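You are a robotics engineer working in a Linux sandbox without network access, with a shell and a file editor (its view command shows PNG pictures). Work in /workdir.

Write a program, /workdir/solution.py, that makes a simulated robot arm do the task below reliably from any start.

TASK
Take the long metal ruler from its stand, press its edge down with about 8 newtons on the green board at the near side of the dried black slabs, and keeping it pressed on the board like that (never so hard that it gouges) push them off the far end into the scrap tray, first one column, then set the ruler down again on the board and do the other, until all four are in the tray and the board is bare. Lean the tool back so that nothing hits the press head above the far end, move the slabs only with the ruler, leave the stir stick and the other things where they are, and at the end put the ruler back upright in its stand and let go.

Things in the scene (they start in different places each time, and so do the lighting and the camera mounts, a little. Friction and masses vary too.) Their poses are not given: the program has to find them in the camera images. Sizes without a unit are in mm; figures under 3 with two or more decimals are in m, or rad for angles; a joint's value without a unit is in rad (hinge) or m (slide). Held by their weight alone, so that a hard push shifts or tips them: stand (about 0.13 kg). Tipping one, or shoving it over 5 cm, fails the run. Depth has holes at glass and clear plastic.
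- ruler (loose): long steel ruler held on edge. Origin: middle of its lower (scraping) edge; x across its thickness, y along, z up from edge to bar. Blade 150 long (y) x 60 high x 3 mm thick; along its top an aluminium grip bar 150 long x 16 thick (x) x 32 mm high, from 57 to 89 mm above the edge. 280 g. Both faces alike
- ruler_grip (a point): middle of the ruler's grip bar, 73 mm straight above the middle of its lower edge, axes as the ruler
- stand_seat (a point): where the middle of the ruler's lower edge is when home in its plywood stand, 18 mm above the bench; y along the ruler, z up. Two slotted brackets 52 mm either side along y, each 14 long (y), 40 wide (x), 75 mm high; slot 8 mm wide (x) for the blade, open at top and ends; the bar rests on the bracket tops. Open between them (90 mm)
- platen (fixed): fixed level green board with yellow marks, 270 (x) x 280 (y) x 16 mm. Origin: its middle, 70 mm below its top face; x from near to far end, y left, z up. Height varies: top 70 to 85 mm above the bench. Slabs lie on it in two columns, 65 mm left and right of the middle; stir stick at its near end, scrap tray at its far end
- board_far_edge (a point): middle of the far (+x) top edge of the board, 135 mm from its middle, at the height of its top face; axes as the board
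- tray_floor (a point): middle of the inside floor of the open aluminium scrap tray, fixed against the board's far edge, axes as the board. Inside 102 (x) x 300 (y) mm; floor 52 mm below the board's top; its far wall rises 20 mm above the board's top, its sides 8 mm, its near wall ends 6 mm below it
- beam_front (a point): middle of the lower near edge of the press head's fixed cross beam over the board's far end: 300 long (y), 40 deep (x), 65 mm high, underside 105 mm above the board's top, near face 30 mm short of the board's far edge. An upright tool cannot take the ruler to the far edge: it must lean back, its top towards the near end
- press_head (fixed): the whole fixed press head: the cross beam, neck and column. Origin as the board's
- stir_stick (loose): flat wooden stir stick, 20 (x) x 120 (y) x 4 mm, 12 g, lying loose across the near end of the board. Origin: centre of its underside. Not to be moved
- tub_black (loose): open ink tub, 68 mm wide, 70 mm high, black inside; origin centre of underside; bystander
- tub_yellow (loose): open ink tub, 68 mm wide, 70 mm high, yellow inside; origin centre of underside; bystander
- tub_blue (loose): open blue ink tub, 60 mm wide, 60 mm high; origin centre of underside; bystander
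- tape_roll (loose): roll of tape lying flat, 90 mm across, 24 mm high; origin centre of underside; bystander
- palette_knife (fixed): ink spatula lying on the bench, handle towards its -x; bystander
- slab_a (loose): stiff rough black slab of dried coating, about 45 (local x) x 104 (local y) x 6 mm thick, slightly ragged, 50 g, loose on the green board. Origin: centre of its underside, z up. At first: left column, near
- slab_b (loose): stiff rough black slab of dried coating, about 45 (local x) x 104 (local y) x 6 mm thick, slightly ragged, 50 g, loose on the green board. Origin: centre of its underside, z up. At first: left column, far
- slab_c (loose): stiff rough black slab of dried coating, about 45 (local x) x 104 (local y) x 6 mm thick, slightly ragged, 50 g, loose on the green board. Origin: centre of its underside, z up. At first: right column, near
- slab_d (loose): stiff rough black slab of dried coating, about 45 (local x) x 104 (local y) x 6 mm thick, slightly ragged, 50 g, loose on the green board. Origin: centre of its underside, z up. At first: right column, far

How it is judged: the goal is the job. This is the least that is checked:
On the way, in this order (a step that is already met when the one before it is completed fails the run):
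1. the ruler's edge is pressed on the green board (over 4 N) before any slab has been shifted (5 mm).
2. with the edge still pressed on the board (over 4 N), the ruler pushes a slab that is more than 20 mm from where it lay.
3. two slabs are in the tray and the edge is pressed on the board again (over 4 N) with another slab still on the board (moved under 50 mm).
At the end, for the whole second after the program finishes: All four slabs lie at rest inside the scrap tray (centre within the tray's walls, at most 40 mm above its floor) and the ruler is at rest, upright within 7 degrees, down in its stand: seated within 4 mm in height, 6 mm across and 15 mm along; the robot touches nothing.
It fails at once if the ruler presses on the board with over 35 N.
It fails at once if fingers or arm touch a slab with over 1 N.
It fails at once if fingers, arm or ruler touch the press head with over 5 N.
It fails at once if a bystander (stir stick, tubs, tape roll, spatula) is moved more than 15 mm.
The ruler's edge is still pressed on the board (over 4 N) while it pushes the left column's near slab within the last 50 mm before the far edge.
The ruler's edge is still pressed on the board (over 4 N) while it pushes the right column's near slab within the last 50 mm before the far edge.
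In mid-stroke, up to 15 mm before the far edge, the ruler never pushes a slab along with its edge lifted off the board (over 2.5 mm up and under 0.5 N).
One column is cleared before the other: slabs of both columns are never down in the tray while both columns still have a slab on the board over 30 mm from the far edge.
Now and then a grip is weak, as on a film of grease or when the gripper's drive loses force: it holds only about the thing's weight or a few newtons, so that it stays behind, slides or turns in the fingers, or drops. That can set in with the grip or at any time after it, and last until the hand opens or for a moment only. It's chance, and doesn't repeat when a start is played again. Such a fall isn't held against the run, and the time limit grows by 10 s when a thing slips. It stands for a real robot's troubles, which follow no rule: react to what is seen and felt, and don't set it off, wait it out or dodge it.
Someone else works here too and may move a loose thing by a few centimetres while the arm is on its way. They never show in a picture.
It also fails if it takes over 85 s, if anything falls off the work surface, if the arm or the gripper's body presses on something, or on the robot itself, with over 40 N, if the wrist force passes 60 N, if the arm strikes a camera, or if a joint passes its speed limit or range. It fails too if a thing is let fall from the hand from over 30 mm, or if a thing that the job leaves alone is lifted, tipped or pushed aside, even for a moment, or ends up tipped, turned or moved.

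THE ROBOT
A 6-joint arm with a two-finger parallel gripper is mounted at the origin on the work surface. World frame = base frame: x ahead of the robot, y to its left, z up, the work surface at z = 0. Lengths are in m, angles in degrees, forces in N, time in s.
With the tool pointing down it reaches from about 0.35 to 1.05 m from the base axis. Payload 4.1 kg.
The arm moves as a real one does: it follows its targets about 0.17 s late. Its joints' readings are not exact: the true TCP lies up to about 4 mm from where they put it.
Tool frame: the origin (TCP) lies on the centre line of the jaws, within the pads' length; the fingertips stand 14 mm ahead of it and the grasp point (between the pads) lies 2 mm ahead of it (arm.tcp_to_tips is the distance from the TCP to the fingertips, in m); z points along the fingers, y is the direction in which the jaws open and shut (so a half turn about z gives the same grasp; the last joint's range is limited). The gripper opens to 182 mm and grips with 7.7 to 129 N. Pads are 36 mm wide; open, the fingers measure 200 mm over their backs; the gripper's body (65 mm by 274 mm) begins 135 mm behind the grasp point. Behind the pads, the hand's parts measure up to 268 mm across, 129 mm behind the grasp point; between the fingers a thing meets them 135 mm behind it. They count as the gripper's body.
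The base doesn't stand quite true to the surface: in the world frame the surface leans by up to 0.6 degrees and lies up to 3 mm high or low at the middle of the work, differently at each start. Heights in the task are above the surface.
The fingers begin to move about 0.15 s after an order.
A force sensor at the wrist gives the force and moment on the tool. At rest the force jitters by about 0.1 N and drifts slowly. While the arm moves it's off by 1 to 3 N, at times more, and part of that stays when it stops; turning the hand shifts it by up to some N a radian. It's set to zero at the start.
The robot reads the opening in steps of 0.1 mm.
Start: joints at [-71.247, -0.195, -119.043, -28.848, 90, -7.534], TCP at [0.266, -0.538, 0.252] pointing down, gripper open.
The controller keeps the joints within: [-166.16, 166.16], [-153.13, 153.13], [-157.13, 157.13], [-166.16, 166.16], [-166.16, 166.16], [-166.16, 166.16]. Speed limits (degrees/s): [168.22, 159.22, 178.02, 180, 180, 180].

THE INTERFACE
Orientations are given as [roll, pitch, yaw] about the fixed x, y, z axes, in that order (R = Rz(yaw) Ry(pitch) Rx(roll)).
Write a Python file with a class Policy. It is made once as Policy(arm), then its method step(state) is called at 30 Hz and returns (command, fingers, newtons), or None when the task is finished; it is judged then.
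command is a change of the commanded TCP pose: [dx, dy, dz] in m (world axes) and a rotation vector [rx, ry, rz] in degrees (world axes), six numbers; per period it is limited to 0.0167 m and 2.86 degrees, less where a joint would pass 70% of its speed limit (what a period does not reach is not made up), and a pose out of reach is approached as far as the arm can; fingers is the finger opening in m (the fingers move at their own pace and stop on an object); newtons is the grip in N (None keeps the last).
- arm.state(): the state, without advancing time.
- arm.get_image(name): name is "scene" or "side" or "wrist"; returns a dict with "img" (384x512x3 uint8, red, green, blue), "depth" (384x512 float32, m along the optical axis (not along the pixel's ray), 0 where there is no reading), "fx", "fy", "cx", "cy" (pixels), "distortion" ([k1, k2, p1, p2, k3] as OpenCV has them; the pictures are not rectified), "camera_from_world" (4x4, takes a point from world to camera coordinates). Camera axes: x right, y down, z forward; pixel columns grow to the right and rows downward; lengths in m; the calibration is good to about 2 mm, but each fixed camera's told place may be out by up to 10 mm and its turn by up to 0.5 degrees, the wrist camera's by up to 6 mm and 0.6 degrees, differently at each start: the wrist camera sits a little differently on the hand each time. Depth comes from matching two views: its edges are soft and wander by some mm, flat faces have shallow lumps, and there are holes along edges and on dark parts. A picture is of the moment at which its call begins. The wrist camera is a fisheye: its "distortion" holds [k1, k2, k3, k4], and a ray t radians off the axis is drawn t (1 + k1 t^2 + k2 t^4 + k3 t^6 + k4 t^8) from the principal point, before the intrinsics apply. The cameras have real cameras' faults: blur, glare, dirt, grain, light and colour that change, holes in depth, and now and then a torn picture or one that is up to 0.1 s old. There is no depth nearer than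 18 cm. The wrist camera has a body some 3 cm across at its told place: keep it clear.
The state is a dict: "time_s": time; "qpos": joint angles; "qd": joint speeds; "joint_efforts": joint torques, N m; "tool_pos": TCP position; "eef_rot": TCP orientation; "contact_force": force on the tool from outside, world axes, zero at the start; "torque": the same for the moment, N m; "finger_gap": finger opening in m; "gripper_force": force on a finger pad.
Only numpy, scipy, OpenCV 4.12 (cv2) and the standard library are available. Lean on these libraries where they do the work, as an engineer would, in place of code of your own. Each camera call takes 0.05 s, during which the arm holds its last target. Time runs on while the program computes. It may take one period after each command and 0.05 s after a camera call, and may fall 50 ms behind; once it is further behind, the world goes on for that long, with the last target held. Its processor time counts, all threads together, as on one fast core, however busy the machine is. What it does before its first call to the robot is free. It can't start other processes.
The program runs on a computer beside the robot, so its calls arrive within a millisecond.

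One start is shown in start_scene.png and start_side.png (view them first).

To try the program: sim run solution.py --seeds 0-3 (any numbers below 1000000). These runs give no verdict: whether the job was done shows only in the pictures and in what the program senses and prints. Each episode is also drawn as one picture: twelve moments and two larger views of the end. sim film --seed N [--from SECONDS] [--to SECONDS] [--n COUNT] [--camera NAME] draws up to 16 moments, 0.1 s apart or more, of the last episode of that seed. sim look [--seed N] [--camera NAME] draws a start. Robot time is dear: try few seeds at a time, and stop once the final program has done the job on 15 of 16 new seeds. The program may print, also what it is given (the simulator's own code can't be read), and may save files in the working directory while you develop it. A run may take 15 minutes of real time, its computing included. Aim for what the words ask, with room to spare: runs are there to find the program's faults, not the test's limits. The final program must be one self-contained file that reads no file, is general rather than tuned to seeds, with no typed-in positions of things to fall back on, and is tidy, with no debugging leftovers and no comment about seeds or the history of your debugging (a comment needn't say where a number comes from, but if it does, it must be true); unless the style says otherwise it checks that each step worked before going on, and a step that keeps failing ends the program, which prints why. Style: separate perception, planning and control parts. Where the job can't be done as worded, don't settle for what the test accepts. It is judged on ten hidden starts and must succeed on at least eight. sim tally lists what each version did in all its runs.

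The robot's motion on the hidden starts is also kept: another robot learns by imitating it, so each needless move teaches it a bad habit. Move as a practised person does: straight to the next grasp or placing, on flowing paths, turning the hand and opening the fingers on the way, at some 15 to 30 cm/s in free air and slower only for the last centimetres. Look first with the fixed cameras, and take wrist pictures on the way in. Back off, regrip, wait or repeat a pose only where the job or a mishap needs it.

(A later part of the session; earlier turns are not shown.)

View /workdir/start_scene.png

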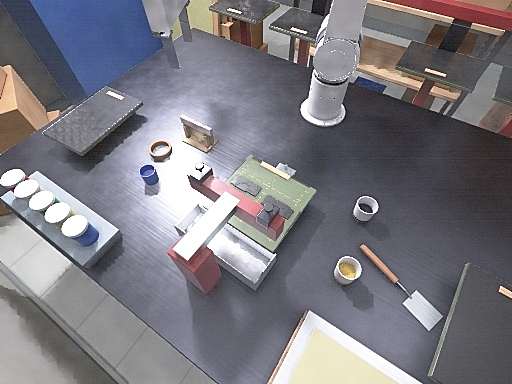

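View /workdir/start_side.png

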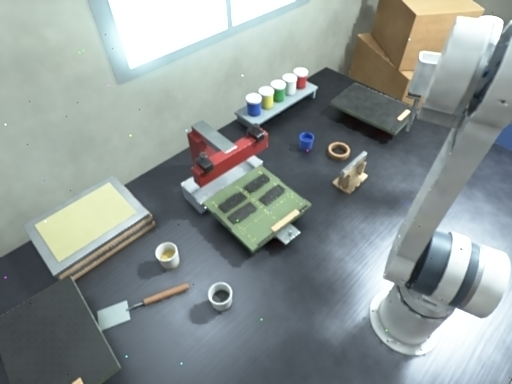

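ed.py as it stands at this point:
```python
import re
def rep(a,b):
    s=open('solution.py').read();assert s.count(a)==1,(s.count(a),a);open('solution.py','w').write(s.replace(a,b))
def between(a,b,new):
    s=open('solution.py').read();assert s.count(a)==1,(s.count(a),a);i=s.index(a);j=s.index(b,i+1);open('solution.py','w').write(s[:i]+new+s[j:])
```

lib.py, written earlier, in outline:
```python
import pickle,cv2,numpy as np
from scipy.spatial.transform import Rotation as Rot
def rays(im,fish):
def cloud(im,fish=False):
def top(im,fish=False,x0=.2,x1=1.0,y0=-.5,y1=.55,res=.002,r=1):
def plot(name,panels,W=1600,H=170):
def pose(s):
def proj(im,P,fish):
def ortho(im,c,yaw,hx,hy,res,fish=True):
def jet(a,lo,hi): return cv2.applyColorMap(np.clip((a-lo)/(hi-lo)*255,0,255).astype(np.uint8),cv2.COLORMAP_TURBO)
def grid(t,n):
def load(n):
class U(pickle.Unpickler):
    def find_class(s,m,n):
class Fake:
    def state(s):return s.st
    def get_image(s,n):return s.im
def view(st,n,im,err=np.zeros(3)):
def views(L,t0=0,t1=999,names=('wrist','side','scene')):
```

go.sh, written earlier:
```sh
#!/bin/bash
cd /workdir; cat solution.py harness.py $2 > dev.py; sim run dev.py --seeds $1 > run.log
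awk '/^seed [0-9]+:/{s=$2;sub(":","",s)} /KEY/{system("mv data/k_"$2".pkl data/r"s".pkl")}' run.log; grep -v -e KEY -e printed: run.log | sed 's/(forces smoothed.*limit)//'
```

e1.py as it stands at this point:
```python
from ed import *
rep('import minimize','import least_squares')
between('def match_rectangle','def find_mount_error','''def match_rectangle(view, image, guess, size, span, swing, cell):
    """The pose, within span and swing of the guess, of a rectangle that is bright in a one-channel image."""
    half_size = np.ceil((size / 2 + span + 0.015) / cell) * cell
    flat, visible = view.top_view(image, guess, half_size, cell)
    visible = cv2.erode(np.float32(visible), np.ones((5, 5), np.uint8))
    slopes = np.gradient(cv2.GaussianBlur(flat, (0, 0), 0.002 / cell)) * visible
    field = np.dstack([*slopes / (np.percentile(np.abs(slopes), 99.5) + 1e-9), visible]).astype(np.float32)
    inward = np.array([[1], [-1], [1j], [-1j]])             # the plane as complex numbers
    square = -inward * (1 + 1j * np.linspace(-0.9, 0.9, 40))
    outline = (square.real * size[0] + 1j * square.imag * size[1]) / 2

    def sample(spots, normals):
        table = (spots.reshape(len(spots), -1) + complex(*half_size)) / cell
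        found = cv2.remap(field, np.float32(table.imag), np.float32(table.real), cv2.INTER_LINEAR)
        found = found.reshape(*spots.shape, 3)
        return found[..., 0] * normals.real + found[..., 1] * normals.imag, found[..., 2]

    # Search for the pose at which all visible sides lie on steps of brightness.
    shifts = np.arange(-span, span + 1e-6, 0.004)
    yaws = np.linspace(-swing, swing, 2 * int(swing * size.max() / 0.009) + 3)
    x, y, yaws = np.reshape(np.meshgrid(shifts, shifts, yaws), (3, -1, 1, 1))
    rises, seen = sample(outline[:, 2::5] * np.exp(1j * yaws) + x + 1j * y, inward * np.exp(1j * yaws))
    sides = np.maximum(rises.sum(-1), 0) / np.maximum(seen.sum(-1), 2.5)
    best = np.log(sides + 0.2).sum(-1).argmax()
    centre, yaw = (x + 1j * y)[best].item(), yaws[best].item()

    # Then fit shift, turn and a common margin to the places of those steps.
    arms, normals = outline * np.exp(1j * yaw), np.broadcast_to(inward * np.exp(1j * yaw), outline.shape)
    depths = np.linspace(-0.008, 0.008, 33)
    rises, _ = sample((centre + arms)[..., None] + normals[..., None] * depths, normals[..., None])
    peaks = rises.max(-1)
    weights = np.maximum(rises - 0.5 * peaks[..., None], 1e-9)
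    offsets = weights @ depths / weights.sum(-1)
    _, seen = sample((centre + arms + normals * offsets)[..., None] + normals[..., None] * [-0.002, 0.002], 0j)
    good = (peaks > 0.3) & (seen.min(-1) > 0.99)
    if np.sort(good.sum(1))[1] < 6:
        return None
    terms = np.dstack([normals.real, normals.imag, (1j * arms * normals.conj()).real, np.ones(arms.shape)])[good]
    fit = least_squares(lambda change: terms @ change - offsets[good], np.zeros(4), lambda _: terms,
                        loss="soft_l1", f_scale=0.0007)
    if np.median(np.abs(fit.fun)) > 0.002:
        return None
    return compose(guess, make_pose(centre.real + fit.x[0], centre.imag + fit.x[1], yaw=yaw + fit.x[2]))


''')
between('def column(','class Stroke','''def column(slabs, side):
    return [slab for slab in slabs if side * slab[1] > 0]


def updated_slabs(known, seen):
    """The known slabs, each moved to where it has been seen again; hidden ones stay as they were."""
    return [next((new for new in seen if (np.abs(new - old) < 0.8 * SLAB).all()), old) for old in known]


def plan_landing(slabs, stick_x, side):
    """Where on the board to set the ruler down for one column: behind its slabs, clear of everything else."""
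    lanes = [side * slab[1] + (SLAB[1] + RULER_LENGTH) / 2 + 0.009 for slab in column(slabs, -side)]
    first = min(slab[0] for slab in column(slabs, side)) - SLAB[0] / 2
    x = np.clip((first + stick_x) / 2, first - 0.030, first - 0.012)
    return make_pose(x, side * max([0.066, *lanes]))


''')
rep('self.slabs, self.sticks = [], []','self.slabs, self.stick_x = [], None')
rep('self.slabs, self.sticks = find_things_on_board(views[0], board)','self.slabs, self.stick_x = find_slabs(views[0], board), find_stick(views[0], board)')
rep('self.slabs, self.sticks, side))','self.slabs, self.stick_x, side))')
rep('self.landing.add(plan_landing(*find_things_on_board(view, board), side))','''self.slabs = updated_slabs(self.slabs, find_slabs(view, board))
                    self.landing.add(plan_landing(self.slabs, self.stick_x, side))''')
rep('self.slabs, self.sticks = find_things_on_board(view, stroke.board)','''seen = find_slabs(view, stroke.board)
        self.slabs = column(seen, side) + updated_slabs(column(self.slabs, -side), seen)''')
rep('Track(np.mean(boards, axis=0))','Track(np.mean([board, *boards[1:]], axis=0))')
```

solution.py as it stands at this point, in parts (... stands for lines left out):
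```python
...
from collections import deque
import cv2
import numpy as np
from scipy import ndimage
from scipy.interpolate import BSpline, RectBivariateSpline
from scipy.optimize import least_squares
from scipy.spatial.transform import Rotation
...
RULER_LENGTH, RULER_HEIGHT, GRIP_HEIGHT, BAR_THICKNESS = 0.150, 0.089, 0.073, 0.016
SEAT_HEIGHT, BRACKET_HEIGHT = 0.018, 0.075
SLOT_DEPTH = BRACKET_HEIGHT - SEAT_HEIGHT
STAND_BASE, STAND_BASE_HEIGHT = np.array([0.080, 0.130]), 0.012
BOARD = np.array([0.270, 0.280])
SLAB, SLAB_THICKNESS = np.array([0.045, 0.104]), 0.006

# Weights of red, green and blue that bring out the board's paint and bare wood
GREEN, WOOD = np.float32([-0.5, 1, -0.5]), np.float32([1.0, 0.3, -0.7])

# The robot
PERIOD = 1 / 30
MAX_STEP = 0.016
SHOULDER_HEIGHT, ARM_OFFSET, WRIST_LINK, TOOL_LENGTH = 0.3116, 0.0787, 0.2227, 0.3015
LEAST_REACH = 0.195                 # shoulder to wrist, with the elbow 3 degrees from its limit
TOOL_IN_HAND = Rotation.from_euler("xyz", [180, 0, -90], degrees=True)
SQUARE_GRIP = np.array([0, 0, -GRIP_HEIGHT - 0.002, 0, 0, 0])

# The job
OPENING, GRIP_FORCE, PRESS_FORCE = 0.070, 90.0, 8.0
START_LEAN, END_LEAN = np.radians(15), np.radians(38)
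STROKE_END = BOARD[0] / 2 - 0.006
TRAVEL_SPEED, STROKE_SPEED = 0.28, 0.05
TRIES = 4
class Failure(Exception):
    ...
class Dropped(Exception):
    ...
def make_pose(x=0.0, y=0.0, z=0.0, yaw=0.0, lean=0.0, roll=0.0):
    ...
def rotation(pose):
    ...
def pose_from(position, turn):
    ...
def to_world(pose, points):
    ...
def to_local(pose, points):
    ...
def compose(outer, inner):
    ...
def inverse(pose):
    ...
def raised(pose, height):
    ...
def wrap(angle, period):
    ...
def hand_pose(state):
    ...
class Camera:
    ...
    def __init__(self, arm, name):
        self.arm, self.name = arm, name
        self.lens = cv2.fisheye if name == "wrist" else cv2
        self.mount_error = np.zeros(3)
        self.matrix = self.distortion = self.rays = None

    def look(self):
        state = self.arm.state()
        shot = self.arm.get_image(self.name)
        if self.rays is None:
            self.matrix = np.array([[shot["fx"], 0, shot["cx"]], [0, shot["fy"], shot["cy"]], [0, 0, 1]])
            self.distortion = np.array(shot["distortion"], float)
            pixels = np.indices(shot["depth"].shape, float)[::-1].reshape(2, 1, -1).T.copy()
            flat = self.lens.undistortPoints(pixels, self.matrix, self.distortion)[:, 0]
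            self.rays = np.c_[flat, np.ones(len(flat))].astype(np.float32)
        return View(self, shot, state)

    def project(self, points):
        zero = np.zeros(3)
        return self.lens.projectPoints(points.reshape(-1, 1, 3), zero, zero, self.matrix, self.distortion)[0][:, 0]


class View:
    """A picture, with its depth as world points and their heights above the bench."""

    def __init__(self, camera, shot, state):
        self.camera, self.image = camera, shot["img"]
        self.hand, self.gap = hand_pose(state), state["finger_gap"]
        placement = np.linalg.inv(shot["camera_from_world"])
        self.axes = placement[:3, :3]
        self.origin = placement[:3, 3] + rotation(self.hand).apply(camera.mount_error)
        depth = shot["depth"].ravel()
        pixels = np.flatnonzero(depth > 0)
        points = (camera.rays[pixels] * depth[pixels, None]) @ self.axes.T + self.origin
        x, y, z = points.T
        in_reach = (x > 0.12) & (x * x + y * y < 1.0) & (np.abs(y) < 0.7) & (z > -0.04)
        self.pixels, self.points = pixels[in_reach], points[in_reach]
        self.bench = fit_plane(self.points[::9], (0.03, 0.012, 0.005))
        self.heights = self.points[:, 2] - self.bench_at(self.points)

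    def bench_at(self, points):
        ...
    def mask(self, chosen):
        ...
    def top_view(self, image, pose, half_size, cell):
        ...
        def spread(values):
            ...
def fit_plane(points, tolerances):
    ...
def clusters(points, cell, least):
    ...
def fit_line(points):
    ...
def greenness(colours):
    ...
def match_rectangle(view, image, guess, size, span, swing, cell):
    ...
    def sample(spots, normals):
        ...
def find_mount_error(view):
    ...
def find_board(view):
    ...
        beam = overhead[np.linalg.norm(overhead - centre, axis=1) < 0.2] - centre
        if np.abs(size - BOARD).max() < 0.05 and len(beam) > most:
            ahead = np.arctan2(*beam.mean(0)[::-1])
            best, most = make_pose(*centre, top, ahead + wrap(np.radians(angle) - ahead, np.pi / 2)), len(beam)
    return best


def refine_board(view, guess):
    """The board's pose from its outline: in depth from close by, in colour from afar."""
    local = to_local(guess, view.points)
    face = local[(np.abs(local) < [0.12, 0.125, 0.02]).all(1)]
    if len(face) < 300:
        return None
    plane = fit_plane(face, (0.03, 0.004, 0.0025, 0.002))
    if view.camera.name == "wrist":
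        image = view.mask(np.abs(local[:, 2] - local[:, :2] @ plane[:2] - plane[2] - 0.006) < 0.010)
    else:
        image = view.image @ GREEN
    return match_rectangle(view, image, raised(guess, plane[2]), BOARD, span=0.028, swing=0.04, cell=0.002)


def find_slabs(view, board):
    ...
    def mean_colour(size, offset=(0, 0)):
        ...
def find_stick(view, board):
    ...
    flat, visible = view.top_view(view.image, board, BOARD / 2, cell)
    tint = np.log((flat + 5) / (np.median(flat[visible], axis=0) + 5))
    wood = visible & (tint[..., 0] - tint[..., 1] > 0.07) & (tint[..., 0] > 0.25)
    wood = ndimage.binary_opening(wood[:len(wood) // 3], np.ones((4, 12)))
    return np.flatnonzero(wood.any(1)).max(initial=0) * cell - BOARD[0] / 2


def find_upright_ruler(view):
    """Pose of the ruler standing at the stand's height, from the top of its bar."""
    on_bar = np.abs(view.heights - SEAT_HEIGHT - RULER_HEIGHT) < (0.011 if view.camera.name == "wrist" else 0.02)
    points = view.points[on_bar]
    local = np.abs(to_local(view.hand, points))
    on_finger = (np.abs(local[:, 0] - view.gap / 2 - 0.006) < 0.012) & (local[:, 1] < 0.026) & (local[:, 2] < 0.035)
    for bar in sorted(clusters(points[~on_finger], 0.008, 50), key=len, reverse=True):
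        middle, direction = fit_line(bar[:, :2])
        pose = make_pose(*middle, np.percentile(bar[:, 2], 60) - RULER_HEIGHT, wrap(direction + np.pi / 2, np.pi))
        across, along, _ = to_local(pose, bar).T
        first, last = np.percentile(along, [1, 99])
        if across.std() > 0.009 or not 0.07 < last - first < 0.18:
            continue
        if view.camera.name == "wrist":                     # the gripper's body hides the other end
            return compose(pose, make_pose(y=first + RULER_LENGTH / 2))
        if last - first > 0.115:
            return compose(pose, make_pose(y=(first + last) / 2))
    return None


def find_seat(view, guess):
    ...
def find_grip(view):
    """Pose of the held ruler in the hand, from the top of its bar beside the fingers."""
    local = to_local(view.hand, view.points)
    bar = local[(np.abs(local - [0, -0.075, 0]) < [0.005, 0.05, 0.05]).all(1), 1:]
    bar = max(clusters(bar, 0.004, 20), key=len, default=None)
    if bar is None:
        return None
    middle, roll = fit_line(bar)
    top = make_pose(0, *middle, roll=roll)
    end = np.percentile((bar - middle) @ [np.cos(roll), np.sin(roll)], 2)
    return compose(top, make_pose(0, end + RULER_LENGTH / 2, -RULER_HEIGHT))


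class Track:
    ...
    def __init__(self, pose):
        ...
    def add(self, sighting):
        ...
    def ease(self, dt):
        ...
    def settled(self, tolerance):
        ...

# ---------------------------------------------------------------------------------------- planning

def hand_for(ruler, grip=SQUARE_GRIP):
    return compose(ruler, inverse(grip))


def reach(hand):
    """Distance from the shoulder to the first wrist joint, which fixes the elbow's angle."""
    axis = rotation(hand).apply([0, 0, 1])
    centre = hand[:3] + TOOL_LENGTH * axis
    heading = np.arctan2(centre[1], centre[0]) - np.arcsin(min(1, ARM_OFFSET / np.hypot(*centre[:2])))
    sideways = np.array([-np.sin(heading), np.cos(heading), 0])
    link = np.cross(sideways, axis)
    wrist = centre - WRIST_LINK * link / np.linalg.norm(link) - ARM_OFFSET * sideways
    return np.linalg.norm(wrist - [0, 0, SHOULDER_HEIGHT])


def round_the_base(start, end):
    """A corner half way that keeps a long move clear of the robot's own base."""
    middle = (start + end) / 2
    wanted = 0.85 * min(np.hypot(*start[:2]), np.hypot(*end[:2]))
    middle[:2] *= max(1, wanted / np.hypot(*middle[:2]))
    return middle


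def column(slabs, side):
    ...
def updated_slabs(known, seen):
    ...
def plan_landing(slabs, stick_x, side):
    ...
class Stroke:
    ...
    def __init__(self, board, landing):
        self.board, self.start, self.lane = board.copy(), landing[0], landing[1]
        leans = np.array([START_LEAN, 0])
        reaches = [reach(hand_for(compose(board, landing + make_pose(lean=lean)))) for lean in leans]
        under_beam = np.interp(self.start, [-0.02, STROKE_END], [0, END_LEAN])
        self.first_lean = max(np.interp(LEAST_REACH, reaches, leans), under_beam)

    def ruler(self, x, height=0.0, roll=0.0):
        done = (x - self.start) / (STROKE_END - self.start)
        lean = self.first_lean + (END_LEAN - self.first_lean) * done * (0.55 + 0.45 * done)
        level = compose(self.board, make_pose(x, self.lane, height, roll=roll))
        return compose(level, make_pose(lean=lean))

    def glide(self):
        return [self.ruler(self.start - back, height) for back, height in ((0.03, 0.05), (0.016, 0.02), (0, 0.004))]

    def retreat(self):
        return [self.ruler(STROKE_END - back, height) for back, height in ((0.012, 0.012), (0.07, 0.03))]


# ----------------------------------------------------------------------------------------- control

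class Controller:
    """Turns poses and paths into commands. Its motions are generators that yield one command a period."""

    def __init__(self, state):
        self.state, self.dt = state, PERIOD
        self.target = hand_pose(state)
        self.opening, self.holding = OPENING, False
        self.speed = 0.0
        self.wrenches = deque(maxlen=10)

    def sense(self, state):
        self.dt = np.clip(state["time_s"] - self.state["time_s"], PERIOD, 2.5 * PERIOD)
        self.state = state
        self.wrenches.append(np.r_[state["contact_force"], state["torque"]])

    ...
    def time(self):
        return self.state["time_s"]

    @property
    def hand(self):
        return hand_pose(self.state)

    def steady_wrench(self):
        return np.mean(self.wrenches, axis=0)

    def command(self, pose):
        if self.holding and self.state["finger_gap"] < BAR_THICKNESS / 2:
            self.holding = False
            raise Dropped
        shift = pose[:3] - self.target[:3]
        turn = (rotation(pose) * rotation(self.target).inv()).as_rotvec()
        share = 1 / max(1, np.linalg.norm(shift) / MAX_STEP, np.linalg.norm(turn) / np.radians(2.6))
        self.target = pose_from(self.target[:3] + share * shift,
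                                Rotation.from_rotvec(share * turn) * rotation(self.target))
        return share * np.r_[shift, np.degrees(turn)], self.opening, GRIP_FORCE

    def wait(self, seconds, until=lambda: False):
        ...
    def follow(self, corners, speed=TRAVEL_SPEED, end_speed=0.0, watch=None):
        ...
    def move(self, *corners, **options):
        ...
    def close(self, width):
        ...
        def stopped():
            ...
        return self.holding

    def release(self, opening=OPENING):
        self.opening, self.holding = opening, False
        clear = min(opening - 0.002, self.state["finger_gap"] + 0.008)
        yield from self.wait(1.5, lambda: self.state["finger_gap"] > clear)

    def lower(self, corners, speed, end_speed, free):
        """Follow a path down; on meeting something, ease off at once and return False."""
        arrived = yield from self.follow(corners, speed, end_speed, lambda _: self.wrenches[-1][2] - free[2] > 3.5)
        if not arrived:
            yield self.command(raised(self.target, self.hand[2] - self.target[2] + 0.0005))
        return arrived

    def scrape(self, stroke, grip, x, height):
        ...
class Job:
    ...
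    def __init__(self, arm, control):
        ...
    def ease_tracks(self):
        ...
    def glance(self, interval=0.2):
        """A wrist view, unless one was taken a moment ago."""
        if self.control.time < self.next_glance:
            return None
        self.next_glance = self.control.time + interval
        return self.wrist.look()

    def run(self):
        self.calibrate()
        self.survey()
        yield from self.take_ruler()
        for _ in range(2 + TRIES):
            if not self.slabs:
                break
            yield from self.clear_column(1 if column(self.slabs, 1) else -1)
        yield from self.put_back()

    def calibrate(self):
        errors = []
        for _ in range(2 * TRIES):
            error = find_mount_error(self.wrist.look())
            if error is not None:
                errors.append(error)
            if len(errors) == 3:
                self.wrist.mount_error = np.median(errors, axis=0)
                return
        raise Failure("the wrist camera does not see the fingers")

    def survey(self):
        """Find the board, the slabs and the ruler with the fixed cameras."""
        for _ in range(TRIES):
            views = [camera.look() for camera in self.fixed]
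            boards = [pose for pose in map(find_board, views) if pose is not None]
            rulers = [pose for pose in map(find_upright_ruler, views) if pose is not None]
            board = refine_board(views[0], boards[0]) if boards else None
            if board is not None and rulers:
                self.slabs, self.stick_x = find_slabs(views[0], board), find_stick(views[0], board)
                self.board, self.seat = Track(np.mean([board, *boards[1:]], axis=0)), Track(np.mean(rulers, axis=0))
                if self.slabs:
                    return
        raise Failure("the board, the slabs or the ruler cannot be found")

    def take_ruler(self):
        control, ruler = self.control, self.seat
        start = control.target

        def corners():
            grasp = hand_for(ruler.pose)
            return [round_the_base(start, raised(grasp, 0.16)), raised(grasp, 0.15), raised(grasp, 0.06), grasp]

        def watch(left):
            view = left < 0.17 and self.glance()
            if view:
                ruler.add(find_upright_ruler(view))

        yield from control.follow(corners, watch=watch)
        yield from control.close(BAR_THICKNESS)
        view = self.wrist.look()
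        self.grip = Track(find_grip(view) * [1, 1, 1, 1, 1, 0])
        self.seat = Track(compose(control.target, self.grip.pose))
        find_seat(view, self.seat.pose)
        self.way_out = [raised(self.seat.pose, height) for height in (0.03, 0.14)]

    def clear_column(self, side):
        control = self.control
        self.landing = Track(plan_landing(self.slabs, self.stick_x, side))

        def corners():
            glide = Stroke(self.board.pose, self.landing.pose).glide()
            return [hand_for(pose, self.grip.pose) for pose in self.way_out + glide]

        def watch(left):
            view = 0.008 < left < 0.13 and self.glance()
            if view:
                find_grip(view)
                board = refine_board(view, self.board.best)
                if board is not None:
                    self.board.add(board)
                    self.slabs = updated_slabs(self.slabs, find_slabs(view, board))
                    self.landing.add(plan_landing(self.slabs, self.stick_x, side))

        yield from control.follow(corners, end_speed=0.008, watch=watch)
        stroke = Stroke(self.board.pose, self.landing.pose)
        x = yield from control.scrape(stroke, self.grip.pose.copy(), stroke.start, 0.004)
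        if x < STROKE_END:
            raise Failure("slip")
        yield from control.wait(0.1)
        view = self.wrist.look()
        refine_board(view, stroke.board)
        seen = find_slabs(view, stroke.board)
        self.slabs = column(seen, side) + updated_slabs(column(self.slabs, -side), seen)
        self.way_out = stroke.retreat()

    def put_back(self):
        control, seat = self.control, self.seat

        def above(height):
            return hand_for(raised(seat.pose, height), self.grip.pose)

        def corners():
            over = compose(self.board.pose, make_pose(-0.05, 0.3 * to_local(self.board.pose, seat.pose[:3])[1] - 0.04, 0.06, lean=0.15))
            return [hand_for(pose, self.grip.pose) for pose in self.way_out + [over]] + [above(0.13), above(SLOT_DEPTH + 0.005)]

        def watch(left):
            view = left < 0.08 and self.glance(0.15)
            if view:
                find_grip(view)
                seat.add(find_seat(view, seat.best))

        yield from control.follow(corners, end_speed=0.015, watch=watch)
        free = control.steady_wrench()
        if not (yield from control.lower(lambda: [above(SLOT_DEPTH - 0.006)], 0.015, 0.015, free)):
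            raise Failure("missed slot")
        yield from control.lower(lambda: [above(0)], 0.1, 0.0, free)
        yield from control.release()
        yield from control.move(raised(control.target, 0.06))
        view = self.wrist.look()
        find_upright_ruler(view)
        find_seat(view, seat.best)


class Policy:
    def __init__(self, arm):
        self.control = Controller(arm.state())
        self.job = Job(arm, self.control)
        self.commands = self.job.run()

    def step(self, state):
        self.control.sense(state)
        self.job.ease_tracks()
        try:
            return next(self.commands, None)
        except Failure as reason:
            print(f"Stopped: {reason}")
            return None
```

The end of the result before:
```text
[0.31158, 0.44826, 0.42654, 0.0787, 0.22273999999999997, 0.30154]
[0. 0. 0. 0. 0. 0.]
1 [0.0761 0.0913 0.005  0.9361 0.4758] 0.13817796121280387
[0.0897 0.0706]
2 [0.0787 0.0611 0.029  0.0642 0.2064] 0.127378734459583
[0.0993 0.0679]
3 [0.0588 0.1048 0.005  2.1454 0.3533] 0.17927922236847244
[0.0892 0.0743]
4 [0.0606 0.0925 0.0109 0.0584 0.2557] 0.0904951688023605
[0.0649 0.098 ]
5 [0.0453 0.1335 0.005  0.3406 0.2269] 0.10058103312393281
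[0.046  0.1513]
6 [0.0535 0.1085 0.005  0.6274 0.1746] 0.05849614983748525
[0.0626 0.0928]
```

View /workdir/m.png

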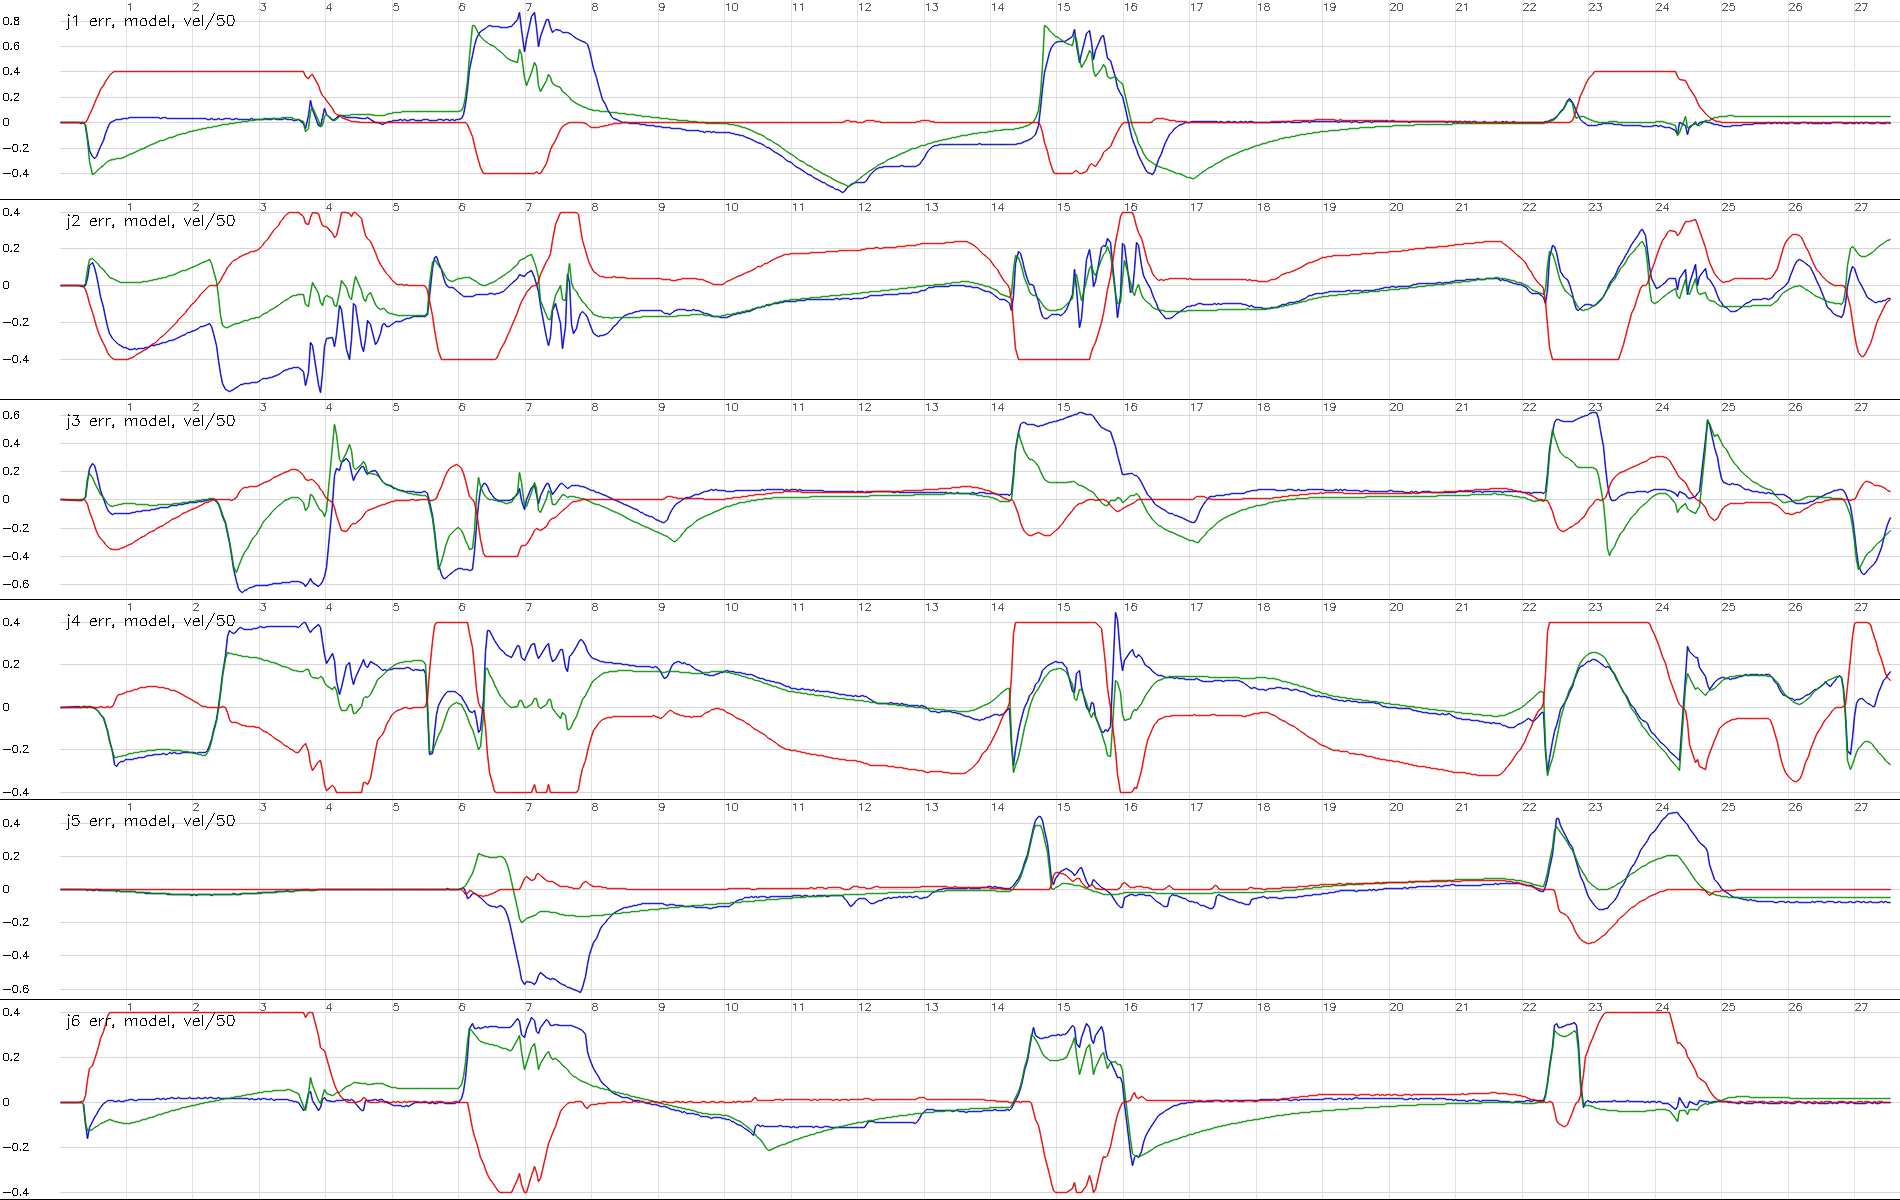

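```bash
cd /workdir; cat > e1.py <<'E'
from ed import *
between('SHOULDER_HEIGHT, ARM','TOOL_IN_HAND =','''SHOULDER_HEIGHT, UPPER_ARM, FOREARM = 0.3116, 0.4483, 0.4265
ARM_OFFSET, WRIST_LINK, TOOL_LENGTH = 0.0787, 0.2227, 0.3015
JOINT_LIMITS = np.radians([163, 150, 154, 163, 163, 163])       # 3 degrees inside the controller's
''')
rep('self.matrix = self.distortion = self.rays = None','self.matrix = self.distortion = self.rays = self.hand_in_camera = None')
rep('''        return View(self, shot, state)
''','''        placement = np.linalg.inv(shot["camera_from_world"])
        eye, hand = pose_from(placement[:3, 3], Rotation.from_matrix(placement[:3, :3])), hand_pose(state)
        if self.name == "wrist":                            # an old picture comes with the pose of its own moment
            if self.hand_in_camera is None:
                self.hand_in_camera = compose(inverse(eye), hand)
            hand = compose(eye, self.hand_in_camera)
            eye[:3] += rotation(hand).apply(self.mount_error)
        return View(self, shot, eye, hand, state["finger_gap"])
''')
between('    def __init__(self, camera, shot, state)','        depth = shot','''    def __init__(self, camera, shot, eye, hand, gap):
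        self.camera, self.image, self.hand, self.gap = camera, shot["img"], hand, gap
        self.origin, self.axes = eye[:3], rotation(eye).as_matrix()
''')
rep('''    top = make_pose(0, *middle, roll=roll)
''','''    if abs(roll) < np.radians(1.8):                         # within what the depth's lumps can feign
        roll = 0.0
    top = make_pose(0, *middle, roll=roll)
''')
between('def reach(','def round_the_base','''def joints(hand):
    """The joint angles that give a hand pose, elbow up."""
    centre = to_world(hand, np.array([0, 0, TOOL_LENGTH]))
    radius = np.sqrt(max(centre[:2] @ centre[:2] - ARM_OFFSET ** 2, 0))
    base = np.arctan2(centre[1], centre[0]) - np.arctan2(ARM_OFFSET, radius)
    pitch, swing, spin = (Rotation.from_euler("z", -base) * rotation(hand)).as_euler("YXZ")
    out, up = radius - WRIST_LINK * np.cos(pitch), centre[2] - SHOULDER_HEIGHT + WRIST_LINK * np.sin(pitch)
    fold = np.arccos(np.clip((out ** 2 + up ** 2 - UPPER_ARM ** 2 - FOREARM ** 2) / (2 * UPPER_ARM * FOREARM), -1, 1))
    shoulder = np.arctan2(out, up) - np.arctan2(FOREARM * np.sin(fold), UPPER_ARM + FOREARM * np.cos(fold))
    return np.array([base, shoulder, -fold, pitch + np.pi / 2 - shoulder - fold, swing + np.pi / 2,
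                     wrap(np.pi / 2 - spin, 2 * np.pi)])


''')
between('def plan_landing','class Stroke','''def pushed_slabs(slabs, side, x):
    """The slabs left on the board once the ruler has come as far as x in one column."""
    row = sorted(column(slabs, side), key=lambda slab: slab[0])
    row = [np.array([max(slab[0], x + (rank + 0.5) * SLAB[0]), slab[1]]) for rank, slab in enumerate(row)]
    return [slab for slab in row if slab[0] < BOARD[0] / 2 + 0.008] + column(slabs, -side)


def near_side(slabs, side):
    return min(slab[0] for slab in column(slabs, side)) - SLAB[0] / 2


def plan_landing(slabs, stick_x, side):
    """Where on the board to set the ruler down for one column: behind its slabs, clear of everything else."""
    lanes = [side * slab[1] + (SLAB[1] + RULER_LENGTH) / 2 + 0.012 for slab in column(slabs, -side)]
    first = near_side(slabs, side)
    x = np.clip((first + stick_x) / 2, first - 0.032, first - 0.012)
    return make_pose(x, side * max([0.066, *lanes]))


''')
between('        reaches = [','    def glide','''        folds = [joints(hand_for(compose(board, landing + make_pose(lean=lean))))[2] for lean in leans]
        under_beam = np.interp(self.start, [-0.05, STROKE_END], [0, END_LEAN])
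        self.first_lean = max(np.interp(-JOINT_LIMITS[2], folds, leans), under_beam)

    def ruler(self, x, height=0.0):
        done = max((x - self.start) / (STROKE_END - self.start), -0.6)
        lean = self.first_lean + (END_LEAN - self.first_lean) * done * (0.55 + 0.45 * done)
        return compose(self.board, make_pose(x, self.lane, height, lean=lean))

''')
between('    def glide','# ------','''    def glide(self):
        return [self.ruler(self.start - back, height) for back, height in ((0.025, 0.05), (0.016, 0.018), (0, HOVER))]

    def retreat(self):
        return [self.ruler(STROKE_END - back, height) for back, height in ((0.012, 0.012), (0.07, 0.035))]

    def rest(self, height):
        """A pose on the swept part of the lane in which the ruler can stand propped against an open finger."""
        return compose(self.board, make_pose(min(self.start, -0.04), self.lane, height, lean=np.radians(6)))


''')
rep('TRIES = 4','HOVER = 0.003                       # height of the edge from which the board is felt for\nTRIES = 4')
rep('''        self.target = pose_from(self.target[:3] + share * shift,
                                Rotation.from_rotvec(share * turn) * rotation(self.target))
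        return share * np.r_[shift, np.degrees(turn)], self.opening, GRIP_FORCE''','XXXX')
between('        shift = pose[:3]','\n\n    def wait','''        change = pose - self.target
        change /= max(1, np.linalg.norm(change[:3]) / MAX_STEP, np.linalg.norm(change[3:]) / MAX_TURN)
        turn = rotation(self.target + change) * rotation(self.target).inv()
        self.target = self.target + change
        return np.r_[change[:3], turn.as_rotvec(degrees=True)], self.opening, GRIP_FORCE''')
rep('MAX_STEP = 0.016','MAX_STEP, MAX_TURN = 0.016, np.radians(2.5)')
rep('''    def steady_wrench(self):
        return np.mean(self.wrenches, axis=0)
''','''    def steady_force(self):
        return np.median(self.forces, axis=0)

    def grip_is_slack(self):
        return self.state["gripper_force"] < GRIP_FORCE / 3
''')
rep('self.wrenches = deque','self.forces = deque')
rep('self.wrenches.append(np.r_[state["contact_force"], state["torque"]])','self.forces.append(np.array(state["contact_force"]))')
between('    def lower(','# ------','''    def lower(self, pose, speed, end_speed, limit):
        """Go straight to a pose; if the upward force passes the limit, ease off at once and return False."""
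        arrived = yield from self.move(pose, speed=speed, end_speed=end_speed,
                                       watch=lambda _: self.forces[-1][2] > limit)
        if not arrived:
            yield self.command(raised(self.target, self.hand[2] - self.target[2]))
        return arrived

    def scrape(self, stroke, grip, first):
        """Press the edge on the board short of x = first, then push on with a steady press.

        Returns the x reached, which is short of the end if the grip gave way, and the height of the board as felt.
        """
        x, height, speed, error = stroke.start, HOVER, 0.010, PRESS_FORCE
        free, felt = self.steady_force(), None
        levels = deque(maxlen=20)
        while x < STROKE_END:
            level = to_local(stroke.board, compose(self.hand, grip)[:3])[2]
            load = self.forces[-1] - free
            if felt is None and level > 0.001 and load[2] < 1.5:
                free = self.steady_force()
            if np.linalg.norm(load) > 28:
                raise Failure("the ruler is blocked on the board")
            change = 0.6 * (PRESS_FORCE - load[2] - error)
            error += change
            height -= 0.00004 * change + 0.00055 * error * self.dt
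            if felt is None and error < 2:
                felt = level
            if felt is None:
                speed = np.clip(3 * (first - 0.010 - x), 0, 0.010)
                sinking = level < -0.006
            else:
                speed = min(STROKE_SPEED, speed + 0.05 * self.dt, 0.008 + np.sqrt(0.1 * (STROKE_END - x)))
                levels.append(level)
                sinking = level < max(felt - 0.006, levels[0] - 0.0025)
            if sinking or self.grip_is_slack():
                break
            x = min(STROKE_END, x + speed * self.dt)
            yield self.command(hand_for(stroke.ruler(x, height), grip))
        self.speed = 0.0
        return x, felt or 0.0


''')
between('    def run(self)','    def calibrate','''    def run(self):
        self.calibrate()
        self.survey()
        yield from self.take_ruler()
        yield from self.clear_board()
        yield from self.put_back()
        if not self.ruler_is_home():
            raise Failure("the ruler is not home")

''')
between('    def survey','class Policy','''    def survey(self):
        """Find the board, the slabs, the stir stick and the ruler with the fixed cameras."""
        for _ in range(2 * TRIES):
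            side, scene = views = [camera.look() for camera in self.fixed]
            boards = [pose for pose in map(find_board, views) if pose is not None]
            rulers = [pose for pose in map(find_upright_ruler, views) if pose is not None]
            board = refine_board(side, boards[0]) if boards else None
            if board is not None and rulers:
                self.slabs, self.stick_x = find_slabs(side, board), find_stick(side, board)
                self.board, self.seat = Track(board), Track(np.mean(rulers, axis=0))
                if len(column(self.slabs, 1)) == len(column(self.slabs, -1)) == 2:
                    return
        raise Failure("the board, the four slabs or the ruler cannot be found")

    def measure_grip(self):
        for _ in range(TRIES):
            grip = find_grip(self.wrist.look())
            if grip is not None:
                self.grip = Track(grip)
                return grip
        raise Failure("the ruler cannot be seen in the fingers")

    def reach_for_ruler(self):
        """Bring the open fingers round the bar, following it with the wrist camera; True if they are there."""
        control, ruler = self.control, self.seat
        start, limit = control.target, control.steady_force()[2] + 10
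        from_afar = np.linalg.norm((start - ruler.pose)[:2]) > 0.08

        def corners():
            grasp = hand_for(ruler.pose)
            if from_afar:
                return [round_the_base(start, raised(grasp, 0.16)), raised(grasp, 0.15), raised(grasp, 0.06), grasp]
            return [raised(start, max(0, grasp[2] + 0.07 - start[2])), raised(grasp, 0.07), grasp]

        def watch(left):
            view = left < 0.17 and self.glance()
            if view:
                ruler.add(find_upright_ruler(view))
            return left < 0.06 and (not ruler.settled(0.015) or control.forces[-1][2] > limit)

        return (yield from control.follow(corners, watch=watch)) and ruler.settled(0.005)

    def take_ruler(self):
        control = self.control
        in_place = False
        for _ in range(TRIES):
            if not (in_place or (yield from self.reach_for_ruler())):
                continue
            grasp = control.target
            in_place = yield from control.close(BAR_THICKNESS)
            if in_place:
                grip = self.measure_grip()
                self.seat = Track(compose(control.hand, grip) * [1, 1, 1, 1, 0, 0])
                # The elbow sticks as it reverses: a slow start, bowed outwards, keeps the blade from dragging the stand.
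                bow = make_pose(*0.003 * grasp[:2] / np.hypot(*grasp[:2]), 0.003)
                yield from control.move(grasp + bow, raised(grasp, 0.016), speed=0.03, end_speed=0.03)
                if abs(self.measure_grip()[2] - grip[2]) < 0.003 and not control.grip_is_slack():
                    self.way_out = [raised(self.seat.pose, height) for height in (0.03, 0.14)]
                    return
                print("The ruler stays behind: gripping it afresh.")
                control.speed = 0.0
                yield from control.move(grasp, speed=0.05)
            yield from control.release()
        raise Failure("the ruler cannot be taken from its stand")

    def clear_board(self):
        for side in (1, -1):
            for _ in range(TRIES):
                if column(self.slabs, side):
                    yield from self.push_column(side)
            if column(self.slabs, side):
                raise Failure("slabs stay on the board")

    def push_column(self, side):
        control = self.control
        self.landing = Track(plan_landing(self.slabs, self.stick_x, side))

        def corners():
            glide = Stroke(self.board.pose, self.landing.pose).glide()
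            return [hand_for(pose, self.grip.pose) for pose in self.way_out + glide]

        def watch(left):
            view = 0.015 < left < 0.14 and self.glance()
            if view:
                self.grip.add(find_grip(view))
                board = refine_board(view, self.board.best)
                if board is not None:
                    self.board.add(board)
                    self.slabs = updated_slabs(self.slabs, find_slabs(view, board))
                    self.landing.add(plan_landing(self.slabs, self.stick_x, side))
            return left < 0.03 and not self.board.settled(0.01)

        if not (yield from control.follow(corners, end_speed=0.012, watch=watch)):
            print("The board is not where it was expected: coming in again.")
            self.way_out = []
            return
        stroke = Stroke(self.board.pose, self.landing.pose)
        x, felt = yield from control.scrape(stroke, self.grip.pose.copy(), near_side(self.slabs, side))
        self.slabs = pushed_slabs(self.slabs, side, x)
        if x < STROKE_END:
            yield from self.regrip_on_board(stroke, x, felt)
            return
        seen = [column(find_slabs(self.wrist.look(), stroke.board), side) for _ in range(2)]
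        self.slabs += min(seen, key=len)
        self.way_out = stroke.retreat()

    def regrip_on_board(self, stroke, x, felt):
        """Skim back along the swept lane, stand the ruler on its edge, and open and shut the fingers round it."""
        print("The ruler gives way in the fingers: gripping it afresh on the board.")
        control, rest = self.control, stroke.rest(felt)
        yield from control.move(hand_for(stroke.ruler(x - 0.012, felt + 0.004), self.grip.pose),
                                hand_for(raised(rest, 0.005), self.grip.pose), speed=0.12)
        yield from control.lower(hand_for(rest, self.measure_grip() * [1, 1, 1, 1, 1, 0]), 0.015, 0.0,
                                 control.steady_force()[2] + 5)
        yield from control.release(0.04)
        yield from control.move(hand_for(rest), speed=0.05)
        yield from control.wait(0.2)
        if not (yield from control.close(BAR_THICKNESS)):
            raise Dropped
        self.measure_grip()
        self.way_out = [raised(rest, 0.04)]

    def put_back(self):
        control, seat = self.control, self.seat
        seat.sightings.clear()
        way_in = [0.13]

        def above(height):
            return hand_for(compose(seat.pose, make_pose(aside, 0, height)), self.grip.pose)

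        def corners():
            leaving = [hand_for(pose, self.grip.pose) for pose in self.way_out]
            return leaving + [above(height) for height in way_in + [SLOT_DEPTH + 0.011]]

        def watch(left):
            view = left < 0.07 and self.glance(0.16)
            if view:
                self.grip.add(find_grip(view))
                seat.add(find_seat(view, seat.best))

        def lined_up():
            edge = to_local(seat.best, compose(control.hand, self.grip.best)[:3])
            return seat.settled(0.002) and abs(edge[0] - aside) < 0.001

        for aside in (0, 0.003, -0.003, 0, 0.006, -0.006):
            yield from control.follow(corners, end_speed=0.02, watch=watch)
            yield from control.follow(lambda: [above(SLOT_DEPTH + 0.004)], 0.02, 0.015, watch)
            deadline = control.time + 1.5
            while not lined_up() and control.time < deadline:
                watch(0)
                yield control.command(above(SLOT_DEPTH + 0.004))
            free = control.steady_force()[2]
            if (yield from control.lower(above(SLOT_DEPTH - 0.007), 0.015, 0.015, free + 2.2)):
                yield from control.lower(above(0), 0.1, 0.0, free + 5)
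                yield from control.wait(0.05)
                if compose(control.hand, self.measure_grip())[2] < seat.pose[2] + 0.01:
                    yield from control.release()
                    yield from control.move(raised(control.target, 0.06))
                    return
            print("The blade has missed the slots: trying again.")
            self.way_out, way_in = [raised(compose(control.target, self.grip.pose), 0.015)], []
        raise Failure("the ruler does not go into its stand")

    def ruler_is_home(self):
        for _ in range(TRIES):
            view = self.wrist.look()
            ruler, seat = find_upright_ruler(view), find_seat(view, self.seat.best)
            seat = self.seat.best if seat is None else seat
            if ruler is not None and (np.abs(to_local(seat, ruler[:3])) < [0.005, 0.012, 0.0035]).all():
                return True
        return False


''')
rep("self.forces = deque(maxlen=10)",'self.forces = deque([np.array(state["contact_force"])], maxlen=10)')
E
python3 e1.py
cat > sm.py <<'E'
from lib import *
import sys,solution as S
tiles=[];pan=[]
for n in sys.argv[1:]:
    L=load(n);s=[e for e in L if e[0]=='st'];t=np.array([e[1]['time_s'] for e in s]);g=lambda k:np.array([e[1][k] for e in s]);F=g('contact_force');tag=[e[3] for e in s]
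    calls=lambda k:[(e[1],e[4]) for e in L if e[0]=='call' and e[2]==k and e[3]=='wrist']
    print('==',n,'T %.1f'%t[-1],'q3min %.0f q6max %.0f'%(g('qpos')[:,2].min(),abs(g('qpos')[:,5]).max()),'none:',{k[5:]:'%d/%d'%(sum(r is None for _,r in calls(k)),len(calls(k))) for k in('find_upright_ruler','refine_board','find_seat','find_grip')})
    sc=np.array(['scrape' in x for x in tag]).astype(int);a=np.flatnonzero(np.diff(sc)==1)+1;b=np.flatnonzero(np.diff(sc)==-1)
    V=views(L,1,names=('wrist',))
    for i,j in zip(a,b):
        f=F[i:j,2]-np.median(F[i+3:i+13,2]);k=np.argmax(f>6);B=np.median([r for tt,r in calls('refine_board') if tt<t[i] and r is not None][-3:],0)
        E=np.array([S.to_local(B,S.compose(S.hand_pose(e[1]),S.SQUARE_GRIP)[:3]) for e in s[i:j+20]])*1e3
        m=E[:j-i,0]>E[0,0]+28
        if not m.any():print('   short stroke');continue
        v=next(v for v in V if v.t>=t[j]-.01);P=S.to_local(B,v.points);q=P[(abs(P-[.105,0,.1375])<[.015,.14,.022]).all(1)]
        fl,vis=v.top_view(v.image,S.compose(B,S.make_pose(.135,E[-1,1]/1e3-.13 if E[-1,1]>0 else -.1)),np.array([.02,.025]),.0005);pr=np.gradient(fl[...,2].mean(1));far=135-20+pr.argmax()*.5
        print('   stroke: land %.1fs x%.0f z%.1f  F %.1f/%.1f/%.1f peak %.1f |Fx| %.1f y %.0f..%.0f xmax %.1f far edge seen %.1f'%(t[i+k]-t[i],E[k,0],E[k,2],f[m].min(),f[m].mean(),f[m].max(),f.max(),abs(F[i:j,0]).max(),E[k:j-i,1].min(),E[k:j-i,1].max(),E[:,0].max(),far if E[-1,1]>0 else 0))
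    se=[(tt,r) for tt,r in calls('find_seat') if r is not None];ru=[r for tt,r in calls('find_upright_ruler') if r is not None]
    if se:
        r0=np.median([r for tt,r in calls('find_upright_ruler') if r is not None and tt<t[a[0]]][-3:],0) if len(a) else ru[0]
        print('   seat x vs start',[round(float(S.to_local(r0,r[:3])[0]*1e3),1) for _,r in se],'final ruler in seat',(S.to_local(se[-1][1],ru[-1][:3])*1e3).round(1),'ruler first vs grasp',(S.to_local(r0,ru[0][:3])*1e3).round())
    tiles.append(cv2.putText(cv2.resize(V[-1].image[120:230,206:306,::-1],None,fx=2.3,fy=2.3),n,(3,15),0,.6,(0,0,255),2))
    pan.append((n,t,np.c_[F,g('gripper_force')/9]))
plot('m.png',pan,W=1900,H=130);cv2.imwrite('m2.png',grid(tiles,8))
E
./go.sh 0-5; python3 sm.py 0 1 2 3 4 5
```

View /workdir/m.png

```text
seed 0: ran (28.43 s)
  peaks : {'wrist_N': 14.32, 'joint_speed': 0.32}
seed 1: ran (10.8 s, 0.05 s of it while the program computed)
  peaks : {'wrist_N': 25.28, 'joint_speed': 0.23}
    Stopped: the ruler is blocked on the board
seed 2: ran (26.03 s, 0.05 s of it while the program computed)
  peaks : {'wrist_N': 18.86, 'joint_speed': 0.42}
seed 3: ran (8.95 s)
  peaks : {'wrist_N': 30.55, 'joint_speed': 0.27}
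    Stopped: the ruler is blocked on the board
seed 4: ran (16.18 s)
  peaks : {'wrist_N': 28.14, 'joint_speed': 0.31}
    Stopped: the ruler is blocked on the board
seed 5: ran (26.67 s)
  peaks : {'wrist_N': 17.98, 'joint_speed': 0.35}
seed 0 drawn, picture: /workdir/pics/film_16_0.png
seed 1 drawn, picture: /workdir/pics/film_16_1.png
seed 2 drawn, picture: /workdir/pics/film_16_2.png
seed 3 drawn, picture: /workdir/pics/film_16_3.png
seed 4 drawn, picture: /workdir/pics/film_16_4.png
seed 5 drawn, picture: /workdir/pics/film_16_5.png
6 run
== 0 T 27.1 q3min -152 q6max 130 none: {'upright_ruler': '1/7', 'e_board': '0/8', 'seat': '2/8', 'grip': '0/18'}
   stroke: land 1.0s x-51 z-0.2  F 4.7/8.7/10.5 peak 17.9 |Fx| 7.6 y 72..74 xmax 128.5 far edge seen 132.5
   stroke: land 0.8s x-58 z0.2  F -0.7/8.0/9.9 peak 17.0 |Fx| 6.4 y -66..-65 xmax 128.8 far edge seen 0.0
   seat x vs start [-0.5, -1.2, -1.3, -1.8, -0.2, -1.8] final ruler in seat [ 1.3  0.1 -0. ] ruler first vs grasp [-1.  1. -0.]
== 1 T 9.5 q3min -152 q6max 104 none: {'upright_ruler': '0/6', 'e_board': '0/4', 'seat': '0/0', 'grip': '0/6'}
   short stroke
== 2 T 24.7 q3min -153 q6max 98 none: {'upright_ruler': '0/7', 'e_board': '0/8', 'seat': '0/7', 'grip': '0/17'}
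   stroke: land 0.9s x-51 z1.2  F -0.0/7.3/10.9 peak 20.2 |Fx| 7.1 y 73..74 xmax 128.1 far edge seen 134.5
   stroke: land 1.0s x-57 z0.2  F 0.7/8.2/10.7 peak 18.6 |Fx| 9.8 y -68..-67 xmax 128.7 far edge seen 0.0
   seat x vs start [0.6, -5.2, -0.7, -0.7, -1.5, -1.3, -1.0] final ruler in seat [-0.3 -1.9  0.5] ruler first vs grasp [-1. -0.  0.]
== 3 T 7.7 q3min -153 q6max 83 none: {'upright_ruler': '0/6', 'e_board': '1/4', 'seat': '0/0', 'grip': '0/6'}
   short stroke
== 4 T 14.9 q3min -149 q6max 100 none: {'upright_ruler': '1/6', 'e_board': '0/8', 'seat': '0/0', 'grip': '0/10'}
   stroke: land 1.0s x-48 z-0.1  F -0.9/6.6/10.3 peak 22.6 |Fx| 12.0 y 76..77 xmax 128.9 far edge seen 138.0
   short stroke
== 5 T 25.3 q3min -151 q6max 100 none: {'upright_ruler': '0/7', 'e_board': '1/9', 'seat': '0/7', 'grip': '0/18'}
   stroke: land 0.8s x-54 z1.0  F 7.0/8.4/10.6 peak 22.6 |Fx| 10.8 y 76..77 xmax 125.0 far edge seen 135.5
   stroke: land 1.5s x-47 z0.1  F 6.9/8.7/11.1 peak 11.1 |Fx| 6.2 y -66..-65 xmax 128.6 far edge seen 0.0
   seat x vs start [0.9, -0.3, -1.1, -1.1, -1.7, -1.4, -1.7] final ruler in seat [0.1 1.6 0.5] ruler first vs grasp [-2. -1.  0.]
```

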